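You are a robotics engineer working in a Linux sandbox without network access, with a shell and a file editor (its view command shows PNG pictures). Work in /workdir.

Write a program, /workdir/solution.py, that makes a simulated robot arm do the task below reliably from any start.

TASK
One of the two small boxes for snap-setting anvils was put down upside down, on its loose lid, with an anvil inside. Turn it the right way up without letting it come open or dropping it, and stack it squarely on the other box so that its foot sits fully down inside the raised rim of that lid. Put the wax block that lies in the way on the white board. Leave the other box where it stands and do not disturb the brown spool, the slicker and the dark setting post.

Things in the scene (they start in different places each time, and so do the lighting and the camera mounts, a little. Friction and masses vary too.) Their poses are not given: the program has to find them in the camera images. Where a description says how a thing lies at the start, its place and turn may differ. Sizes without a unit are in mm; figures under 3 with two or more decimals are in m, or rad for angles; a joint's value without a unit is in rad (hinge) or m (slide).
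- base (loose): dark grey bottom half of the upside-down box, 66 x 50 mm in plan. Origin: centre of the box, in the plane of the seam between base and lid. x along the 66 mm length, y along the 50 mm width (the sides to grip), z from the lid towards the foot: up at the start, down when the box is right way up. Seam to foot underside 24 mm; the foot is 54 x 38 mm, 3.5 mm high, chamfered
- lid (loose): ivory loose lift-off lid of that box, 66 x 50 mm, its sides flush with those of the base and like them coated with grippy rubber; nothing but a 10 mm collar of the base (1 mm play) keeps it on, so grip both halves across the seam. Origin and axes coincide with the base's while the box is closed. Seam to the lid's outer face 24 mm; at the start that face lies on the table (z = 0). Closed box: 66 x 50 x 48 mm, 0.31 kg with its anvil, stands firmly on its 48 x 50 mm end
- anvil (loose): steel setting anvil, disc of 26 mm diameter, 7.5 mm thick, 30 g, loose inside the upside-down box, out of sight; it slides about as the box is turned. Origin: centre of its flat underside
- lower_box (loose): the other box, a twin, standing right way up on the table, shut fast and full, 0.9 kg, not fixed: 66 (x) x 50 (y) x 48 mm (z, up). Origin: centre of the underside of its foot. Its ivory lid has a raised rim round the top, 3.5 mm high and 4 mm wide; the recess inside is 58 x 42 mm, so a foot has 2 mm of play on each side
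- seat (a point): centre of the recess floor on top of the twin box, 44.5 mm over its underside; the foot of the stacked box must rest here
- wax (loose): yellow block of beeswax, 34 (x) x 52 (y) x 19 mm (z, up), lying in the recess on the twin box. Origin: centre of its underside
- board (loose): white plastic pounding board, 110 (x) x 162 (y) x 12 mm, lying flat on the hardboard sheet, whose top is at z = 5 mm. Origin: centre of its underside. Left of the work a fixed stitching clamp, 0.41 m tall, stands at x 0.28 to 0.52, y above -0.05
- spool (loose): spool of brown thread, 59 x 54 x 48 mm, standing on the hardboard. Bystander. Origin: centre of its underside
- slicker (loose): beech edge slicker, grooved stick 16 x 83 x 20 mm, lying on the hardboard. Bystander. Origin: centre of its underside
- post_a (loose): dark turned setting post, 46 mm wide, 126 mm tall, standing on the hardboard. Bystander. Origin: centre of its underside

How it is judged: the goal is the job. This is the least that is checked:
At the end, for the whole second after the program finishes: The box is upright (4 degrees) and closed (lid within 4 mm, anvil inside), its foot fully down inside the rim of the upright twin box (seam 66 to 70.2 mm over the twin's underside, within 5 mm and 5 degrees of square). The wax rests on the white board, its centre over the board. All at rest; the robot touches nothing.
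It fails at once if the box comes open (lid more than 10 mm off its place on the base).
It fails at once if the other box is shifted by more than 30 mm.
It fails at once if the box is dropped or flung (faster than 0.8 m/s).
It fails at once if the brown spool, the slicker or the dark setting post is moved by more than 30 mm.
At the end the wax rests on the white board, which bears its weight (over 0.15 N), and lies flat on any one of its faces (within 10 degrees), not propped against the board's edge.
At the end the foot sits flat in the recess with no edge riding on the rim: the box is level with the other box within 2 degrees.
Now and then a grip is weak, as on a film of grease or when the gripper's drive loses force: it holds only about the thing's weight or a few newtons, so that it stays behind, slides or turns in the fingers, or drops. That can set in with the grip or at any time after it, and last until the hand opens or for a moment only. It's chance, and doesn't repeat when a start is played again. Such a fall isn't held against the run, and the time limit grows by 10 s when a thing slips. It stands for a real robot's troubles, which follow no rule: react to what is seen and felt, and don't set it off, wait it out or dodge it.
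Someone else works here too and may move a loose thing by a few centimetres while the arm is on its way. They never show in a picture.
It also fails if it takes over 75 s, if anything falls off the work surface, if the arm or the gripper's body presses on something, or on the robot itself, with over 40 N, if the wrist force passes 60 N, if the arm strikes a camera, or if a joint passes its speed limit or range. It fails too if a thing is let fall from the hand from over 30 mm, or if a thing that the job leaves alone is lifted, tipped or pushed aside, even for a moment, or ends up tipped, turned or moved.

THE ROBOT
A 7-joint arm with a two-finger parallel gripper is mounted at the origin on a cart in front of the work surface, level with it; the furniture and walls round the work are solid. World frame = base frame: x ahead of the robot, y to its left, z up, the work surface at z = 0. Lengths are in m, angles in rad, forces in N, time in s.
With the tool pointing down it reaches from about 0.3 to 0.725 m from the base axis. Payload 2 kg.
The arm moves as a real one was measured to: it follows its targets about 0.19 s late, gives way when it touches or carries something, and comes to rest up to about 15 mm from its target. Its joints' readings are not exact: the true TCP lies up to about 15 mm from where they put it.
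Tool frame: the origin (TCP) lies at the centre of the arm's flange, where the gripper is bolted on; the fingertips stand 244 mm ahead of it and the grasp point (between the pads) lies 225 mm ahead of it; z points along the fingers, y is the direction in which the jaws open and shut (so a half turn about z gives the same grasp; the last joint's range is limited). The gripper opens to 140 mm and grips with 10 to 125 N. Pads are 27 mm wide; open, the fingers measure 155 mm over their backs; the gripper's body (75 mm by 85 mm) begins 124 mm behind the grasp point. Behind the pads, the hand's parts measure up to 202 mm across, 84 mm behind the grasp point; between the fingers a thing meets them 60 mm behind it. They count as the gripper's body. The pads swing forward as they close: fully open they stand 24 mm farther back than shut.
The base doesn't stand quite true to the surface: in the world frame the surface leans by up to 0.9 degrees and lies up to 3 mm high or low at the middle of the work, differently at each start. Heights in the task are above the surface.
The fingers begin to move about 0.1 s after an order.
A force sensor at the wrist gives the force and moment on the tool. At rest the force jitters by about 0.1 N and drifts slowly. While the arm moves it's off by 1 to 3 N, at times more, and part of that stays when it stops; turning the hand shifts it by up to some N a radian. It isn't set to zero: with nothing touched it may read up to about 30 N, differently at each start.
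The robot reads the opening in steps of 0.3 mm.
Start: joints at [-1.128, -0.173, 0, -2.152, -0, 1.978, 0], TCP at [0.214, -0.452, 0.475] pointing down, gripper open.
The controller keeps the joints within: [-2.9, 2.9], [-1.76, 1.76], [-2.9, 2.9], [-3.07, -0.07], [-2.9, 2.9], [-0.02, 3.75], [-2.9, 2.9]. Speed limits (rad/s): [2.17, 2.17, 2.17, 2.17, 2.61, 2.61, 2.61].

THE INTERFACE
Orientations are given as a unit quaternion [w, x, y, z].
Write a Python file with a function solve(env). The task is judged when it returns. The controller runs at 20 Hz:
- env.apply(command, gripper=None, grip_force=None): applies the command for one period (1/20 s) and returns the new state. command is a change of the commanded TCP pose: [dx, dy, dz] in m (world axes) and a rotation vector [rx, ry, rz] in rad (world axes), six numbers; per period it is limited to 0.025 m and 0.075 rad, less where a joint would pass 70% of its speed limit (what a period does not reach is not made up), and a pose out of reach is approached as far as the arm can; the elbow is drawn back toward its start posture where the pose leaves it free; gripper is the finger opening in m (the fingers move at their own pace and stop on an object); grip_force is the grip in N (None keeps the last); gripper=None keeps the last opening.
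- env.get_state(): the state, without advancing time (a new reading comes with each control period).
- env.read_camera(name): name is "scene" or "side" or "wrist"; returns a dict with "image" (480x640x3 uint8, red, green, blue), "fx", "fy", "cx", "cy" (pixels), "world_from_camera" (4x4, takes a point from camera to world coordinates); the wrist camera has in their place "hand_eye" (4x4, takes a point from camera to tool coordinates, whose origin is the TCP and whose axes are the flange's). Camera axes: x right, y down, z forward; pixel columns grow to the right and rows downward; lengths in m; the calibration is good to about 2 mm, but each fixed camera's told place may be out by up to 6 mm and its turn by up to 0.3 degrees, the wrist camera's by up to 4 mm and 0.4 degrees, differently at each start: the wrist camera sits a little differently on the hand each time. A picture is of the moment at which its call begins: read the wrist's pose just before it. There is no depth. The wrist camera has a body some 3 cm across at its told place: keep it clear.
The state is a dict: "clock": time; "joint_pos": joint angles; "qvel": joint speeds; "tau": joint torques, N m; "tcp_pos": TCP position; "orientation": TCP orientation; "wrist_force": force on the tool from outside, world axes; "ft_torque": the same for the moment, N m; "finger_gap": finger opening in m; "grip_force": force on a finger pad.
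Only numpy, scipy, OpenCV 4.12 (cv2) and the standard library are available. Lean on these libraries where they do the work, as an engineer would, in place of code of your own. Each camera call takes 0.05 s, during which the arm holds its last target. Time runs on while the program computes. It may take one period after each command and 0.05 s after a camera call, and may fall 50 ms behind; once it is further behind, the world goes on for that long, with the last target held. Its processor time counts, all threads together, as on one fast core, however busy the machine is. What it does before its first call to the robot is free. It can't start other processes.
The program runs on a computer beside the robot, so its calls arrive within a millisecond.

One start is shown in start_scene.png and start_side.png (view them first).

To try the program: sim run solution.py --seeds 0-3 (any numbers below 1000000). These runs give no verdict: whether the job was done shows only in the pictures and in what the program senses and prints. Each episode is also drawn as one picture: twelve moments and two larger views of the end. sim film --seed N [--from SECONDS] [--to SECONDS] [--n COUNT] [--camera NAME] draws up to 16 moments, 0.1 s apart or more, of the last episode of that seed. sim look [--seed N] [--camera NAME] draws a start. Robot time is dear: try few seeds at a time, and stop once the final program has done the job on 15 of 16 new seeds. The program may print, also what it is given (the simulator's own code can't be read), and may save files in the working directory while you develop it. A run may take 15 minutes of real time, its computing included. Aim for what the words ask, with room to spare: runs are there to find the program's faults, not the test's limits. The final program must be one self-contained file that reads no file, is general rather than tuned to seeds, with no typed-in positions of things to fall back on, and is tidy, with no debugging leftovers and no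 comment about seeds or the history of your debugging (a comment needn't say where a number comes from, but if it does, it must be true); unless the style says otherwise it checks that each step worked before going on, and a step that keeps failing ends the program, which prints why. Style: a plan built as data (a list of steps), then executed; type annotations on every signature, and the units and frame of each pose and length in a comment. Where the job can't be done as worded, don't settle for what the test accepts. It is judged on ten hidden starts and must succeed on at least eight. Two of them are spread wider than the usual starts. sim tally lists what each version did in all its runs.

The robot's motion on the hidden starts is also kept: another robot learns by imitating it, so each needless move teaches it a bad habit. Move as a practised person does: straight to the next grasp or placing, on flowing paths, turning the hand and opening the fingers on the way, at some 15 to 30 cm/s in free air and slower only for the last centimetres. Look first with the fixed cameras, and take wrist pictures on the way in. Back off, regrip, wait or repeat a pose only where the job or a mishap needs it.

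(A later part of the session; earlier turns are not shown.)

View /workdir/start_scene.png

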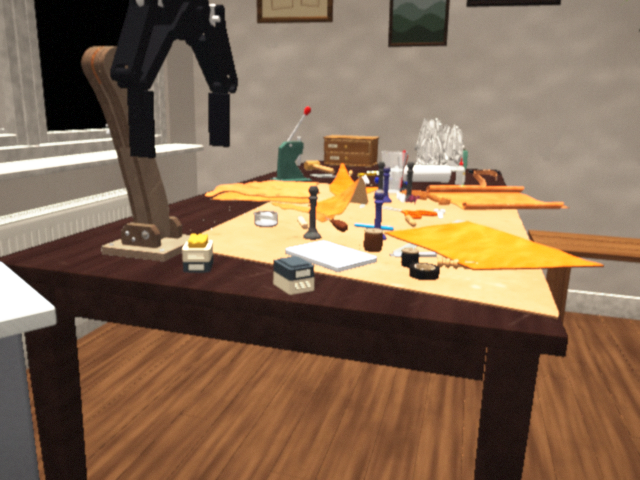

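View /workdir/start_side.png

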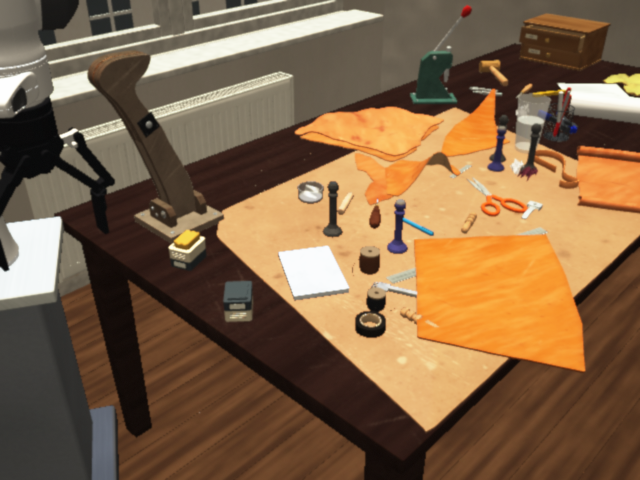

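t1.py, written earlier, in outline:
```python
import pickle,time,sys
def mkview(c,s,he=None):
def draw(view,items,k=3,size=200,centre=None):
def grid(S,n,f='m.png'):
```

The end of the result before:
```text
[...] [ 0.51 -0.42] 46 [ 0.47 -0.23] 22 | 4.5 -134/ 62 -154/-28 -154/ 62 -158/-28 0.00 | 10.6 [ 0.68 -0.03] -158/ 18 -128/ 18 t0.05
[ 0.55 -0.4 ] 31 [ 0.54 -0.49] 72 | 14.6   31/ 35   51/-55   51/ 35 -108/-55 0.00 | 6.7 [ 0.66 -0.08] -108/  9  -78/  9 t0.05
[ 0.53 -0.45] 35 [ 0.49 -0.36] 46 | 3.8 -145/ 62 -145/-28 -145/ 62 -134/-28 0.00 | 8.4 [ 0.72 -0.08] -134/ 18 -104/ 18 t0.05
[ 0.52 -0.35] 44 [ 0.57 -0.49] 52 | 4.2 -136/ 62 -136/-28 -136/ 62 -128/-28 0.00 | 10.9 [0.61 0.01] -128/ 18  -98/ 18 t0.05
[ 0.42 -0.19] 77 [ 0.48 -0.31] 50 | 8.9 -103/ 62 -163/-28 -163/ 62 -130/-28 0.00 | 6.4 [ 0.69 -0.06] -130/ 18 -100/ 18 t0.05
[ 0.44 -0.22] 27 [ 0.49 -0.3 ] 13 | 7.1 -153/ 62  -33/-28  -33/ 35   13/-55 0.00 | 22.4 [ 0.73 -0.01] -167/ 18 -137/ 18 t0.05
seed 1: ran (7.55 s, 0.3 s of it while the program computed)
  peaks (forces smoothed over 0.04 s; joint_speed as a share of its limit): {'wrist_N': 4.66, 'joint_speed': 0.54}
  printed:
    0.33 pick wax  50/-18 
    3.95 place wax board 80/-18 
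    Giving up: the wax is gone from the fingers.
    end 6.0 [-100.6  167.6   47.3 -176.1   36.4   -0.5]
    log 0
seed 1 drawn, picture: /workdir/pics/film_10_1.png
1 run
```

```bash
cd /workdir; cat > an.py <<'E'
from t1 import *
L=pickle.load(open(f'd/run{sys.argv[1]}.pkl','rb'));mode=sys.argv[2];t0,t1_=map(float,sys.argv[3:5]);n=int(sys.argv[5]) if len(sys.argv)>5 else 1
U=np.r_[[1e3]*3,[1/DEG]*3];np.set_printoptions(precision=1)
SH=dict(box=BOX,twin=BOX,wax=WAX,board=BOARD)
if 't' in mode:
    for k in [k for k in L['tick'] if t0<=k['t']<=t1_][::n]: print('%.2f'%k['t'],k['hand']*U,'err',(k['hand']-k['exp'])*U,'trim',k['trim']*U,'F',k['F'],'push %.1f'%k['push'][2],'%.1f %.0f'%(k['gap']*1e3,k['gf']))
if 'u' in mode:
    for u in L['upd']:
        t=L['pics'][u['pic']]['t']
        if t0<=t<=t1_:
            f=lambda P:(np.r_[P[:3,3],Rotation.from_matrix(P[:3,:3]).as_euler('ZYX')]*U)
            T=np.linalg.inv(L['pics'][u['pic']]['tool']) if u['grip'] is not None else np.eye(4)
            print('%.2f %5s m%d'%(t,u['name'],u['misses']),f(T@u['pose']),'sd',np.sqrt(np.diag(u['err']))[:3]*1e3,' | '.join('%s %.2f %.2f %.2f'%(difference(u['pose'],x[0])*U,*x[1:]) for x in u['found']))
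if 'p' in mode:
    S=[]
    for i,p in [(i,p) for i,p in enumerate(L['pics']) if t0<=p['t']<=t1_ and p['name']=='wrist'][::n][:12]:
        v=View(p['image'],p['lens'],p['pose'],p['tool'],p['blocks'])
        it=[(SH[u['name']],u['pose'],u['blocks']) for u in L['upd'] if u['pic']==i]
        im=draw(v,it,1 if 'w' in mode else 2,480 if 'w' in mode else 240,(315,240) if 'w' in mode else (310,250));cv2.putText(im,'%.2f'%p['t'],(5,20),0,.7,(255,255,255),2);S.append(im)
    grid(S,4)
E
python3 an.py 0 tup 0 7 2
```

View /workdir/m.png

```text
0.45 [ 214.5 -452.2  250.8  -64.6   -0.1   -0. ] err [ 0. -0. -0.  0.  0. -0.] trim [-0.  0. -0. -0.  0. -0.] F [  2.  -13.3  -5.8] push 0.2 140.0 0
0.60 [ 214.6 -452.1  250.8  -64.6   -0.1   -0. ] err [-0.  -0.1  0.1 -0.1  0.  -0. ] trim [ 0.  0. -0.  0. -0.  0.] F [  1.6 -13.7  -6.2] push -0.1 117.6 0
0.70 [ 216.8 -450.6  250.3  -63.4   -0.    -0. ] err [-1.7 -1.3  1.5 -0.6  0.4 -0. ] trim [ 0.2  0.2 -0.2  0.1 -0.   0. ] F [  1.8 -13.6  -7. ] push -0.6 92.6 0
0.85 [ 226.1 -446.3  246.1  -59.7   -0.3   -0.1] err [-0.5 -3.1  1.2 -0.7  0.7 -0.1] trim [ 0.6  0.7 -0.6  0.3 -0.2  0. ] F [  1.9 -13.8  -6.1] push 0.3 56.9 0
0.95 [ 234.1 -442.7  241.3  -56.4   -0.7   -0.2] err [ 1.  -4.2 -0.5 -0.5  0.8 -0.2] trim [ 0.5  1.6 -0.8  0.4 -0.4  0.1] F [  2.3 -13.3  -5.7] push 0.3 55.9 0
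1.05 [ 244.2 -437.1  235.3  -51.6   -1.6   -0.4] err [ 1.5 -5.7 -2.  -0.3  0.6 -0.4] trim [ 0.2  3.  -0.5  0.6 -0.6  0.2] F [  1.3 -13.8  -4.6] push 1.5 55.9 0
1.20 [ 259.3 -422.4  227.   -44.3   -2.8   -0.2] err [ 2.4 -1.4 -3.5  0.2  0.5 -0.2] trim [-0.3  4.4  0.3  0.6 -0.8  0.2] F [  2.6 -12.2  -6.9] push -1.4 55.9 0
1.30 [ 269.3 -412.5  223.4  -38.9   -3.8   -0. ] err [-1.6 -1.9 -0.6 -1.   0.6 -0. ] trim [-0.6  4.9  1.1  0.7 -1.   0.3] F [  1.5 -12.6  -3.5] push 1.5 55.9 0
1.45 [ 291.4 -395.   216.4  -28.2   -5.8    0.2] err [-0.8 -0.1  2.2 -0.5  0.2  0.2] trim [-0.2  5.3  1.   0.9 -1.1  0.3] F [  5.4 -10.2  -6.6] push -0.6 55.9 0
1.55 [ 304.2 -383.7  210.6  -22.3   -6.7    0.2] err [-1.   1.5  2.4 -0.9  0.3  0.2] trim [-0.3  4.9  0.5  1.  -1.1  0.2] F [  2.5 -10.6  -5.4] push 0.0 55.9 0
1.65 [ 318.1 -372.8  204.3  -15.3   -7.8    0.2] err [-3.5  0.3  3.4 -1.7  0.3  0.2] trim [ 0.3  4.6 -0.3  1.3 -1.2  0.1] F [ 1.6 -9.4 -6.3] push -1.2 55.9 0
1.80 [ 338.4 -354.9  194.4   -4.9   -9.5    0.2] err [-4.2  2.8  3.  -1.3  0.1  0.2] trim [ 1.7  4.4 -1.5  1.9 -1.3  0.1] F [ 1.5 -9.4 -4.3] push 0.4 55.9 0
1.90 [ 350.2 -344.8  188.8    1.4  -10.5    0.2] err [-9.7  0.1  5.2 -3.   0.4  0.2] trim [ 3.4  3.8 -2.5  2.4 -1.4  0. ] F [  2.6 -10.3  -3.9] push 2.9 55.9 0
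2.05 [ 371.7 -327.   177.6   12.5  -12.4    0.3] err [-11.4   0.9   4.7  -2.8   0.2   0.3] trim [ 6.6  3.8 -4.2  3.3 -1.5 -0. ] F [ 2.4 -9.8 -5.3] push 0.5 55.9 0
2.15 [ 384.  -316.8  169.5   18.4  -13.3    0.4] err [-11.6   2.    2.3  -2.8   0.3   0.4] trim [ 9.8  3.2 -5.2  4.1 -1.5 -0.1] F [ 2.1 -8.1 -6.5] push -0.0 55.9 0
2.25 [ 399.  -307.7  162.9   25.4  -14.4    0.1] err [-10.2   1.1   2.   -2.2   0.2   0.1] trim [13.2  2.7 -5.9  4.9 -1.6 -0.3] F [ 3.8 -9.3 -6.6] push -0.8 55.9 0
2.40 [ 425.9 -297.8  153.1   35.8  -15.9   -1. ] err [ 1.4 -0.3 -0.6  0.9 -0.2 -1. ] trim [14.9  2.6 -6.4  5.2 -1.6 -0.1] F [  2.8 -11.5  -3.7] push 1.9 55.9 0
2.50 [ 440.  -289.7  145.5   42.   -16.6   -1. ] err [ 4.8 -1.  -1.4  2.2 -0.1 -1. ] trim [14.2  2.9 -6.1  4.8 -1.6  0.2] F [ 2.6 -9.3 -4.9] push 0.7 55.9 0
2.65 [ 456.9 -276.   129.8   48.2  -17.5   -0.2] err [ 8.9  1.6 -2.8  3.2 -0.2 -0.2] trim [12.2  2.9 -5.5  4.  -1.5  0.4] F [ 3.2 -9.5 -4.3] push 1.8 55.9 0
2.75 [ 461.6 -268.2  117.5   49.8  -18.     0.6] err [ 7.5  3.7 -4.   2.7 -0.4  0.6] trim [ 9.5  2.2 -4.3  3.  -1.4  0.4] F [  2.5 -10.8  -3.7] push 2.2 55.9 0
2.85 [ 462.7 -262.2  105.5   50.3  -18.4    1.4] err [ 3.5  4.5 -3.6  1.7 -0.6  1.4] trim [ 7.6  0.9 -3.2  2.3 -1.3  0.2] F [ 2.4 -9.8 -5.9] push 0.2 55.9 0
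3.00 [ 464.4 -263.    94.2   50.1  -18.5    1.1] err [ 1.5 -0.2 -3.4  0.7 -0.5  1.1] trim [ 6.9  0.3 -2.2  2.  -1.1 -0.2] F [  0.5 -10.5  -6. ] push -1.1 55.9 0
3.10 [ 465.7 -263.6   90.4   50.2  -18.4    0.5] err [ 1.3 -2.8 -1.1  0.6 -0.4  0.5] trim [ 6.5  0.6 -1.4  1.8 -1.  -0.5] F [  1.  -10.5  -5.7] push -1.5 55.9 0
3.25 [ 468.  -260.1   86.8   50.5  -18.3    0. ] err [ 2.2 -1.   1.3  0.9 -0.3  0. ] trim [ 6.   1.3 -1.3  1.6 -0.9 -0.6] F [ 2.1 -9.4 -6.3] push -1.6 55.9 0
3.35 [ 469.  -256.7   84.8   50.7  -18.2   -0. ] err [ 2.6  1.6  2.   1.  -0.2 -0. ] trim [ 5.3  1.4 -1.7  1.3 -0.8 -0.6] F [  0.7 -10.5  -5.4] push -0.9 55.9 0
3.45 [ 469.1 -254.7   81.9   50.6  -18.3    0. ] err [ 2.1  2.7  2.2  1.  -0.3  0. ] trim [ 4.6  0.8 -2.3  1.  -0.7 -0.6] F [ 1.4 -9.4 -4.7] push 1.1 55.9 0
3.60 [ 468.3 -254.8   76.7   50.3  -18.2    0.2] err [ 0.8  1.7 -0.1  0.6 -0.2  0.2] trim [ 4.3  0.4 -2.6  0.9 -0.7 -0.6] F [ 1.7 -9.9 -6.7] push -0.5 55.9 0
3.70 [ 468.2 -255.3   74.6   50.2  -18.1    0.2] err [ 0.5  1.1 -1.7  0.5 -0.1  0.2] trim [ 4.3  0.4 -2.6  0.9 -0.7 -0.6] F [  1.4 -10.4  -6.4] push -0.5 46.1 0
3.80 [ 468.7 -256.    74.5   50.1  -18.1    0.1] err [ 0.9  0.3 -1.6  0.5 -0.1  0.1] trim [ 4.3  0.4 -2.6  0.9 -0.7 -0.6] F [  1.9 -10.1  -5.5] push 2.0 32.5 25
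3.90 [ 468.6 -256.    74.2   50.1  -18.1    0.1] err [ 0.8  0.2 -1.8  0.5 -0.1  0.1] trim [ 4.3  0.4 -2.6  0.9 -0.7 -0.6] F [ 1.  -9.7 -5.3] push -0.3 32.5 25
4.05 [ 468.6 -256.    74.2   50.1  -18.1    0.1] err [ 0.8  0.2 -1.8  0.5 -0.1  0.1] trim [ 4.1  0.3 -2.1  0.7 -0.6 -0.7] F [ 1.1 -9.8 -5.1] push 0.8 32.5 25
4.15 [ 468.6 -256.    74.3   50.1  -18.1    0.1] err [ 0.8  0.2 -3.1  0.5 -0.1  0.1] trim [ 3.9  0.3 -1.5  0.6 -0.6 -0.7] F [ 1.5 -9.9 -6. ] push 0.5 32.5 25
4.30 [ 469.8 -256.9   77.4   50.2  -18.1   -0.2] err [ 2.  -0.8 -9.   0.6 -0.1 -0.2] trim [ 3.6  0.3 -0.   0.5 -0.6 -0.7] F [ 1.8 -9.8 -6.5] push -0.5 32.5 25
4.40 [ 472.6 -257.7   84.3   50.5  -18.2   -0.8] err [  3.4  -2.8 -10.1   0.6  -0.2  -0.8] trim [ 2.8  0.6  2.6  0.3 -0.5 -0.6] F [  0.3 -10.4  -5.8] push -0.7 32.5 25
4.50 [ 477.9 -252.3   97.2   51.6  -18.7   -0.9] err [ 2.6 -3.7 -6.5  0.4 -0.7 -0.9] trim [ 1.8  1.6  5.5  0.1 -0.4 -0.3] F [  0.6 -10.4  -5. ] push -0.4 32.5 25
4.65 [ 493.2 -233.7  117.    54.8  -18.8   -1. ] err [ 2.8 -0.5  7.1  0.3 -0.9 -1. ] trim [ 1.4  2.6  5.5  0.1 -0.2 -0.1] F [  2.3 -12.2  -3.9] push 1.6 32.5 25
4.75 [ 507.1 -215.   122.7   58.4  -18.4   -1.2] err [-3.  -1.9 13.6 -0.4 -0.6 -1.2] trim [1.1 3.  2.8 0.1 0.1 0.2] F [  0.7 -11.3  -3.4] push 1.4 32.5 25
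4.90 [ 537.6 -175.4  116.9   65.6  -17.4   -1.1] err [-4.   5.5 12.5  0.   0.2 -1.1] trim [ 2.2  2.9 -1.4  0.1  0.2  0.6] F [ 1.7 -8.7 -4.9] push 1.8 32.5 25
5.00 [ 557.3 -151.8  105.5   69.6  -17.1   -0.7] err [-2.2 11.   6.7  0.   0.3 -0.6] trim [ 2.9  0.4 -4.6  0.1  0.1  0.9] F [ -0.7 -10.4  -3.9] push 1.0 32.5 25
5.10 [ 576.7 -134.1   91.    73.2  -16.7   -0.1] err [-1.9  9.4  2.  -0.5  0.3 -0.1] trim [ 3.6 -2.8 -6.3  0.1 -0.   1. ] F [ 1.8 -7.7 -5.9] push -0.4 32.5 25
5.25 [ 600.5 -120.1   70.4   77.   -16.8    0.4] err [ 3.9  5.2 -8.2 -0.6 -0.   0.4] trim [ 3.5 -5.  -5.5  0.3 -0.1  1. ] F [ 2.1 -7.7 -8.7] push -3.6 32.5 25
5.35 [ 608.8 -119.9   61.8   78.4  -16.9    0.4] err [  5.6   0.6 -11.1  -0.5  -0.2   0.4] trim [ 2.2 -6.2 -2.8  0.5 -0.   0.9] F [  1.8 -10.6  -6.9] push -2.8 32.5 25
5.50 [ 612.5 -122.8   60.3   79.4  -17.     0. ] err [ 5.6 -4.4 -7.2 -0.2 -0.3  0. ] trim [ 0.4 -5.8  0.4  0.6  0.   0.8] F [  0.6 -10.8  -5.8] push -2.0 32.5 25
5.60 [ 613.  -123.2   62.    79.6  -17.    -0.2] err [ 5.6 -5.1 -2.1 -0.1 -0.3 -0.1] trim [-1.2 -4.4  2.2  0.6  0.1  0.8] F [ 0.4 -9.7 -5.8] push -0.1 32.5 25
5.70 [ 613.2 -122.6   62.4   79.7  -17.    -0.2] err [ 5.7 -4.7  1.8 -0.  -0.3 -0.2] trim [-2.9 -2.9  2.5  0.6  0.2  0.8] F [  0.7 -10.4  -5.8] push -0.0 32.5 25
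5.85 [ 610.3 -118.8   59.6   79.8  -17.     0.2] err [ 2.9 -0.9  2.5  0.1 -0.3  0.2] trim [-4.4 -2.   1.7  0.6  0.3  0.8] F [ 0.7 -9.9 -5.9] push 0.8 32.5 25
5.95 [ 607.  -116.1   56.6   79.8  -17.1    0.6] err [-0.4  1.7  1.9  0.1 -0.4  0.7] trim [-5.  -1.9  1.   0.6  0.4  0.7] F [-0.1 -9.5 -6.3] push 0.5 32.5 25
0.28  twin m0 [ 467.5 -257.2   22.8   49.7   -0.2  179.8] sd [2.3 1.  4. ] [ 26.3  13.6 -24.7  -0.3   0.3  -0. ] 0.76 0.77 0.35 | [-0.1 -0.   0.1  0.  -0.   0. ] 0.78 0.88 0.58
0.45  twin m0 [ 467.8 -257.2   22.5   49.3   -0.1  179.7] sd [1.7 0.8 3. ] [-0.2 -0.3  0.7 -0.1 -0.1 -0.5] 0.71 0.82 0.77
0.75  twin m0 [ 468.1 -257.2   22.5   49.1   -0.1  179.7] sd [1.5 0.7 2.6] [-0.  -0.1  0.4 -0.  -0.  -0.5] 0.69 0.82 0.76 | [-0.  -0.1  0.4 -0.  -0.  -0.5] 0.69 0.82 0.76
1.05  twin m0 [ 469.2 -256.3   23.2   49.3   -0.1  179.7] sd [1.4 0.7 2.5] [0.1 0.1 0.  0.1 0.1 0.4] 0.77 0.82 0.60
1.35  twin m0 [ 470.8 -255.2   24.    49.6   -0.   179.8] sd [1.5 0.7 2.6] [ 0.4  0.2 -0.5  0.   0.1  0.4] 0.85 0.82 0.63
1.65  twin m0 [ 472.7 -254.3   23.2   49.6    0.   179.8] sd [1.8 0.8 3. ] [ 3.9  1.5 -6.7  0.1  0.2  0.1] 0.86 0.51 0.68
1.95  twin m1 [ 472.7 -254.3   23.2   49.6    0.   179.8] sd [3.  2.5 3.8] [  8.1  -0.7  -1.3  -0.    0.1 -11.1] 0.73 0.25 0.90 | [  8.1  -0.7  -1.3  -0.    0.1 -11.1] 0.73 0.25 0.90
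2.25  twin m0 [ 472.2 -253.    26.3   49.6   -0.1  179.8] sd [1.6 0.8 2.9] [-1.2 -0.5  2.2  0.1 -0.1  0. ] 0.80 0.58 0.82
2.55  twin m0 [ 471.8 -252.6   26.2   49.7   -0.2  179.8] sd [0.8 0.7 1.9] [-0.   0.   0.   0.1 -0.   0.1] 0.91 0.88 0.76
2.85  twin m0 [ 471.7 -252.1   26.2   49.6   -0.3  179.8] sd [0.5 0.6 1.4] [-0.   0.1  0.   0.1 -0.  -0. ] 0.88 0.88 0.80
3.15  twin m0 [ 471.6 -251.9   26.5   49.6   -0.3  179.8] sd [0.4 0.5 1. ] [-0.1  0.   0.3  0.1 -0.  -0. ] 0.90 0.88 0.75
3.45  twin m0 [ 471.7 -251.7   26.6   49.6   -0.3  179.9] sd [0.4 0.4 0.9] [ 0.   0.1  0.2  0.1 -0.   0. ] 0.90 0.88 0.81
3.90   wax m0 [ -1.9  -0.2 246.1   0.  -16.9  -0. ] sd [1.5 1.6 2.6] [ 0.   0.  -0.1  0.  -0.  -0. ] 0.78 0.53 0.96
4.20   wax m0 [ -1.8  -0.2 246.2   0.  -17.   -0. ] sd [1.1 1.1 1.9] [ 0.1  0.  -0.  -0.1  0.1 -0. ] 0.80 0.53 0.98
4.20 board m100 [602.6 -67.4  10.6 118.    0.    0.3] sd [30.9 30.9 30.9] [0. 0. 0. 0. 0. 0.] 0.00 0.00 1.00
4.50   wax m0 [ -1.9  -0.2 246.3   0.1 -17.3  -0. ] sd [0.9 0.9 1.5] [-0.  -0.  -0.3 -0.3  0.2 -0. ] 0.55 0.75 0.88 | [-0.5 -0.8 -1.6  9.9 -7.9  0.2] 0.58 0.72 0.79
4.50 board m101 [602.6 -67.4  10.6 118.    0.    0.3] sd [30.9 30.9 30.9] [ 5.5  0.1 -8.2  0.1 -0.2  1.4] 0.90 0.25 0.89
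4.80   wax m0 [ -1.6  -0.  248.8   0.1 -16.6  -0. ] sd [0.7 1.  1.3] [ 1.   1.6 -1.   0.8 -0.5  0.2] 0.68 0.76 0.85 | [ -0.4  -0.9  -0.   30.  -17.1   0.7] 0.93 0.54 0.82
4.80 board m102 [602.6 -67.4  10.6 118.    0.    0.3] sd [30.9 30.9 30.9] [0. 0. 0. 0. 0. 0.] 0.00 0.00 1.00
5.10   wax m0 [ -1.   -0.  249.3   0.1 -16.7   0. ] sd [0.4 0.9 1.1] [ 0.2  0.7 -0.3 -0.4  0.1  0.1] 0.67 0.75 0.84 | [-0.3 -1.4 -0.4 12.5 -3.8  0.1] 0.69 0.72 0.73
5.10 board m0 [604.2 -69.4   7.7 118.5   0.1   0. ] sd [0.7 1.  2. ] [ 0.  0. -0.  0. -0.  0.] 0.77 0.62 0.89
5.40   wax m1 [ -1.   -0.  249.3   0.1 -16.7   0. ] sd [0.4 0.9 1.2] [  2.4  14.  -17.1   7.5  -1.5   0. ] 0.50 0.87 0.87 | [-0.3 -1.6 -0.2 12.8 -2.5 -0.1] 0.64 0.71 0.70
5.40 board m0 [603.5 -69.2   8.9 118.4   0.3   0.2] sd [0.4 0.7 1.3] [-0.1 -0.1  0.4 -0.   0.1 -0. ] 0.97 0.65 0.74
5.70   wax m2 [ -1.   -0.  249.3   0.1 -16.7   0. ] sd [0.4 0.9 1.2] [  2.3  13.9 -16.8   7.4  -1.4   0.1] 0.52 0.87 0.86 | [-0.2 -1.3 -0.4 13.  -2.4  0. ] 0.63 0.72 0.70
5.70 board m0 [603.4 -69.2   8.9 118.4   0.2   0.2] sd [0.4 0.6 1.1] [-0.1  0.1 -0.1  0.   0.1 -0. ] 0.94 0.65 0.69
6.00   wax m3 [ -1.   -0.  249.3   0.1 -16.7   0. ] sd [0.5 1.  1.2] [  1.8  14.3 -17.3   7.8  -1.4  -0.1] 0.53 0.87 0.85 | [-0.2 -1.2 -0.6 13.1 -2.3 -0.2] 0.65 0.72 0.69
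6.00 board m0 [603.4 -69.2   9.  118.4   0.3   0.3] sd [0.3 0.5 0.9] [-0.  -0.1  0.3 -0.1  0.   0. ] 0.97 0.65 0.71
```

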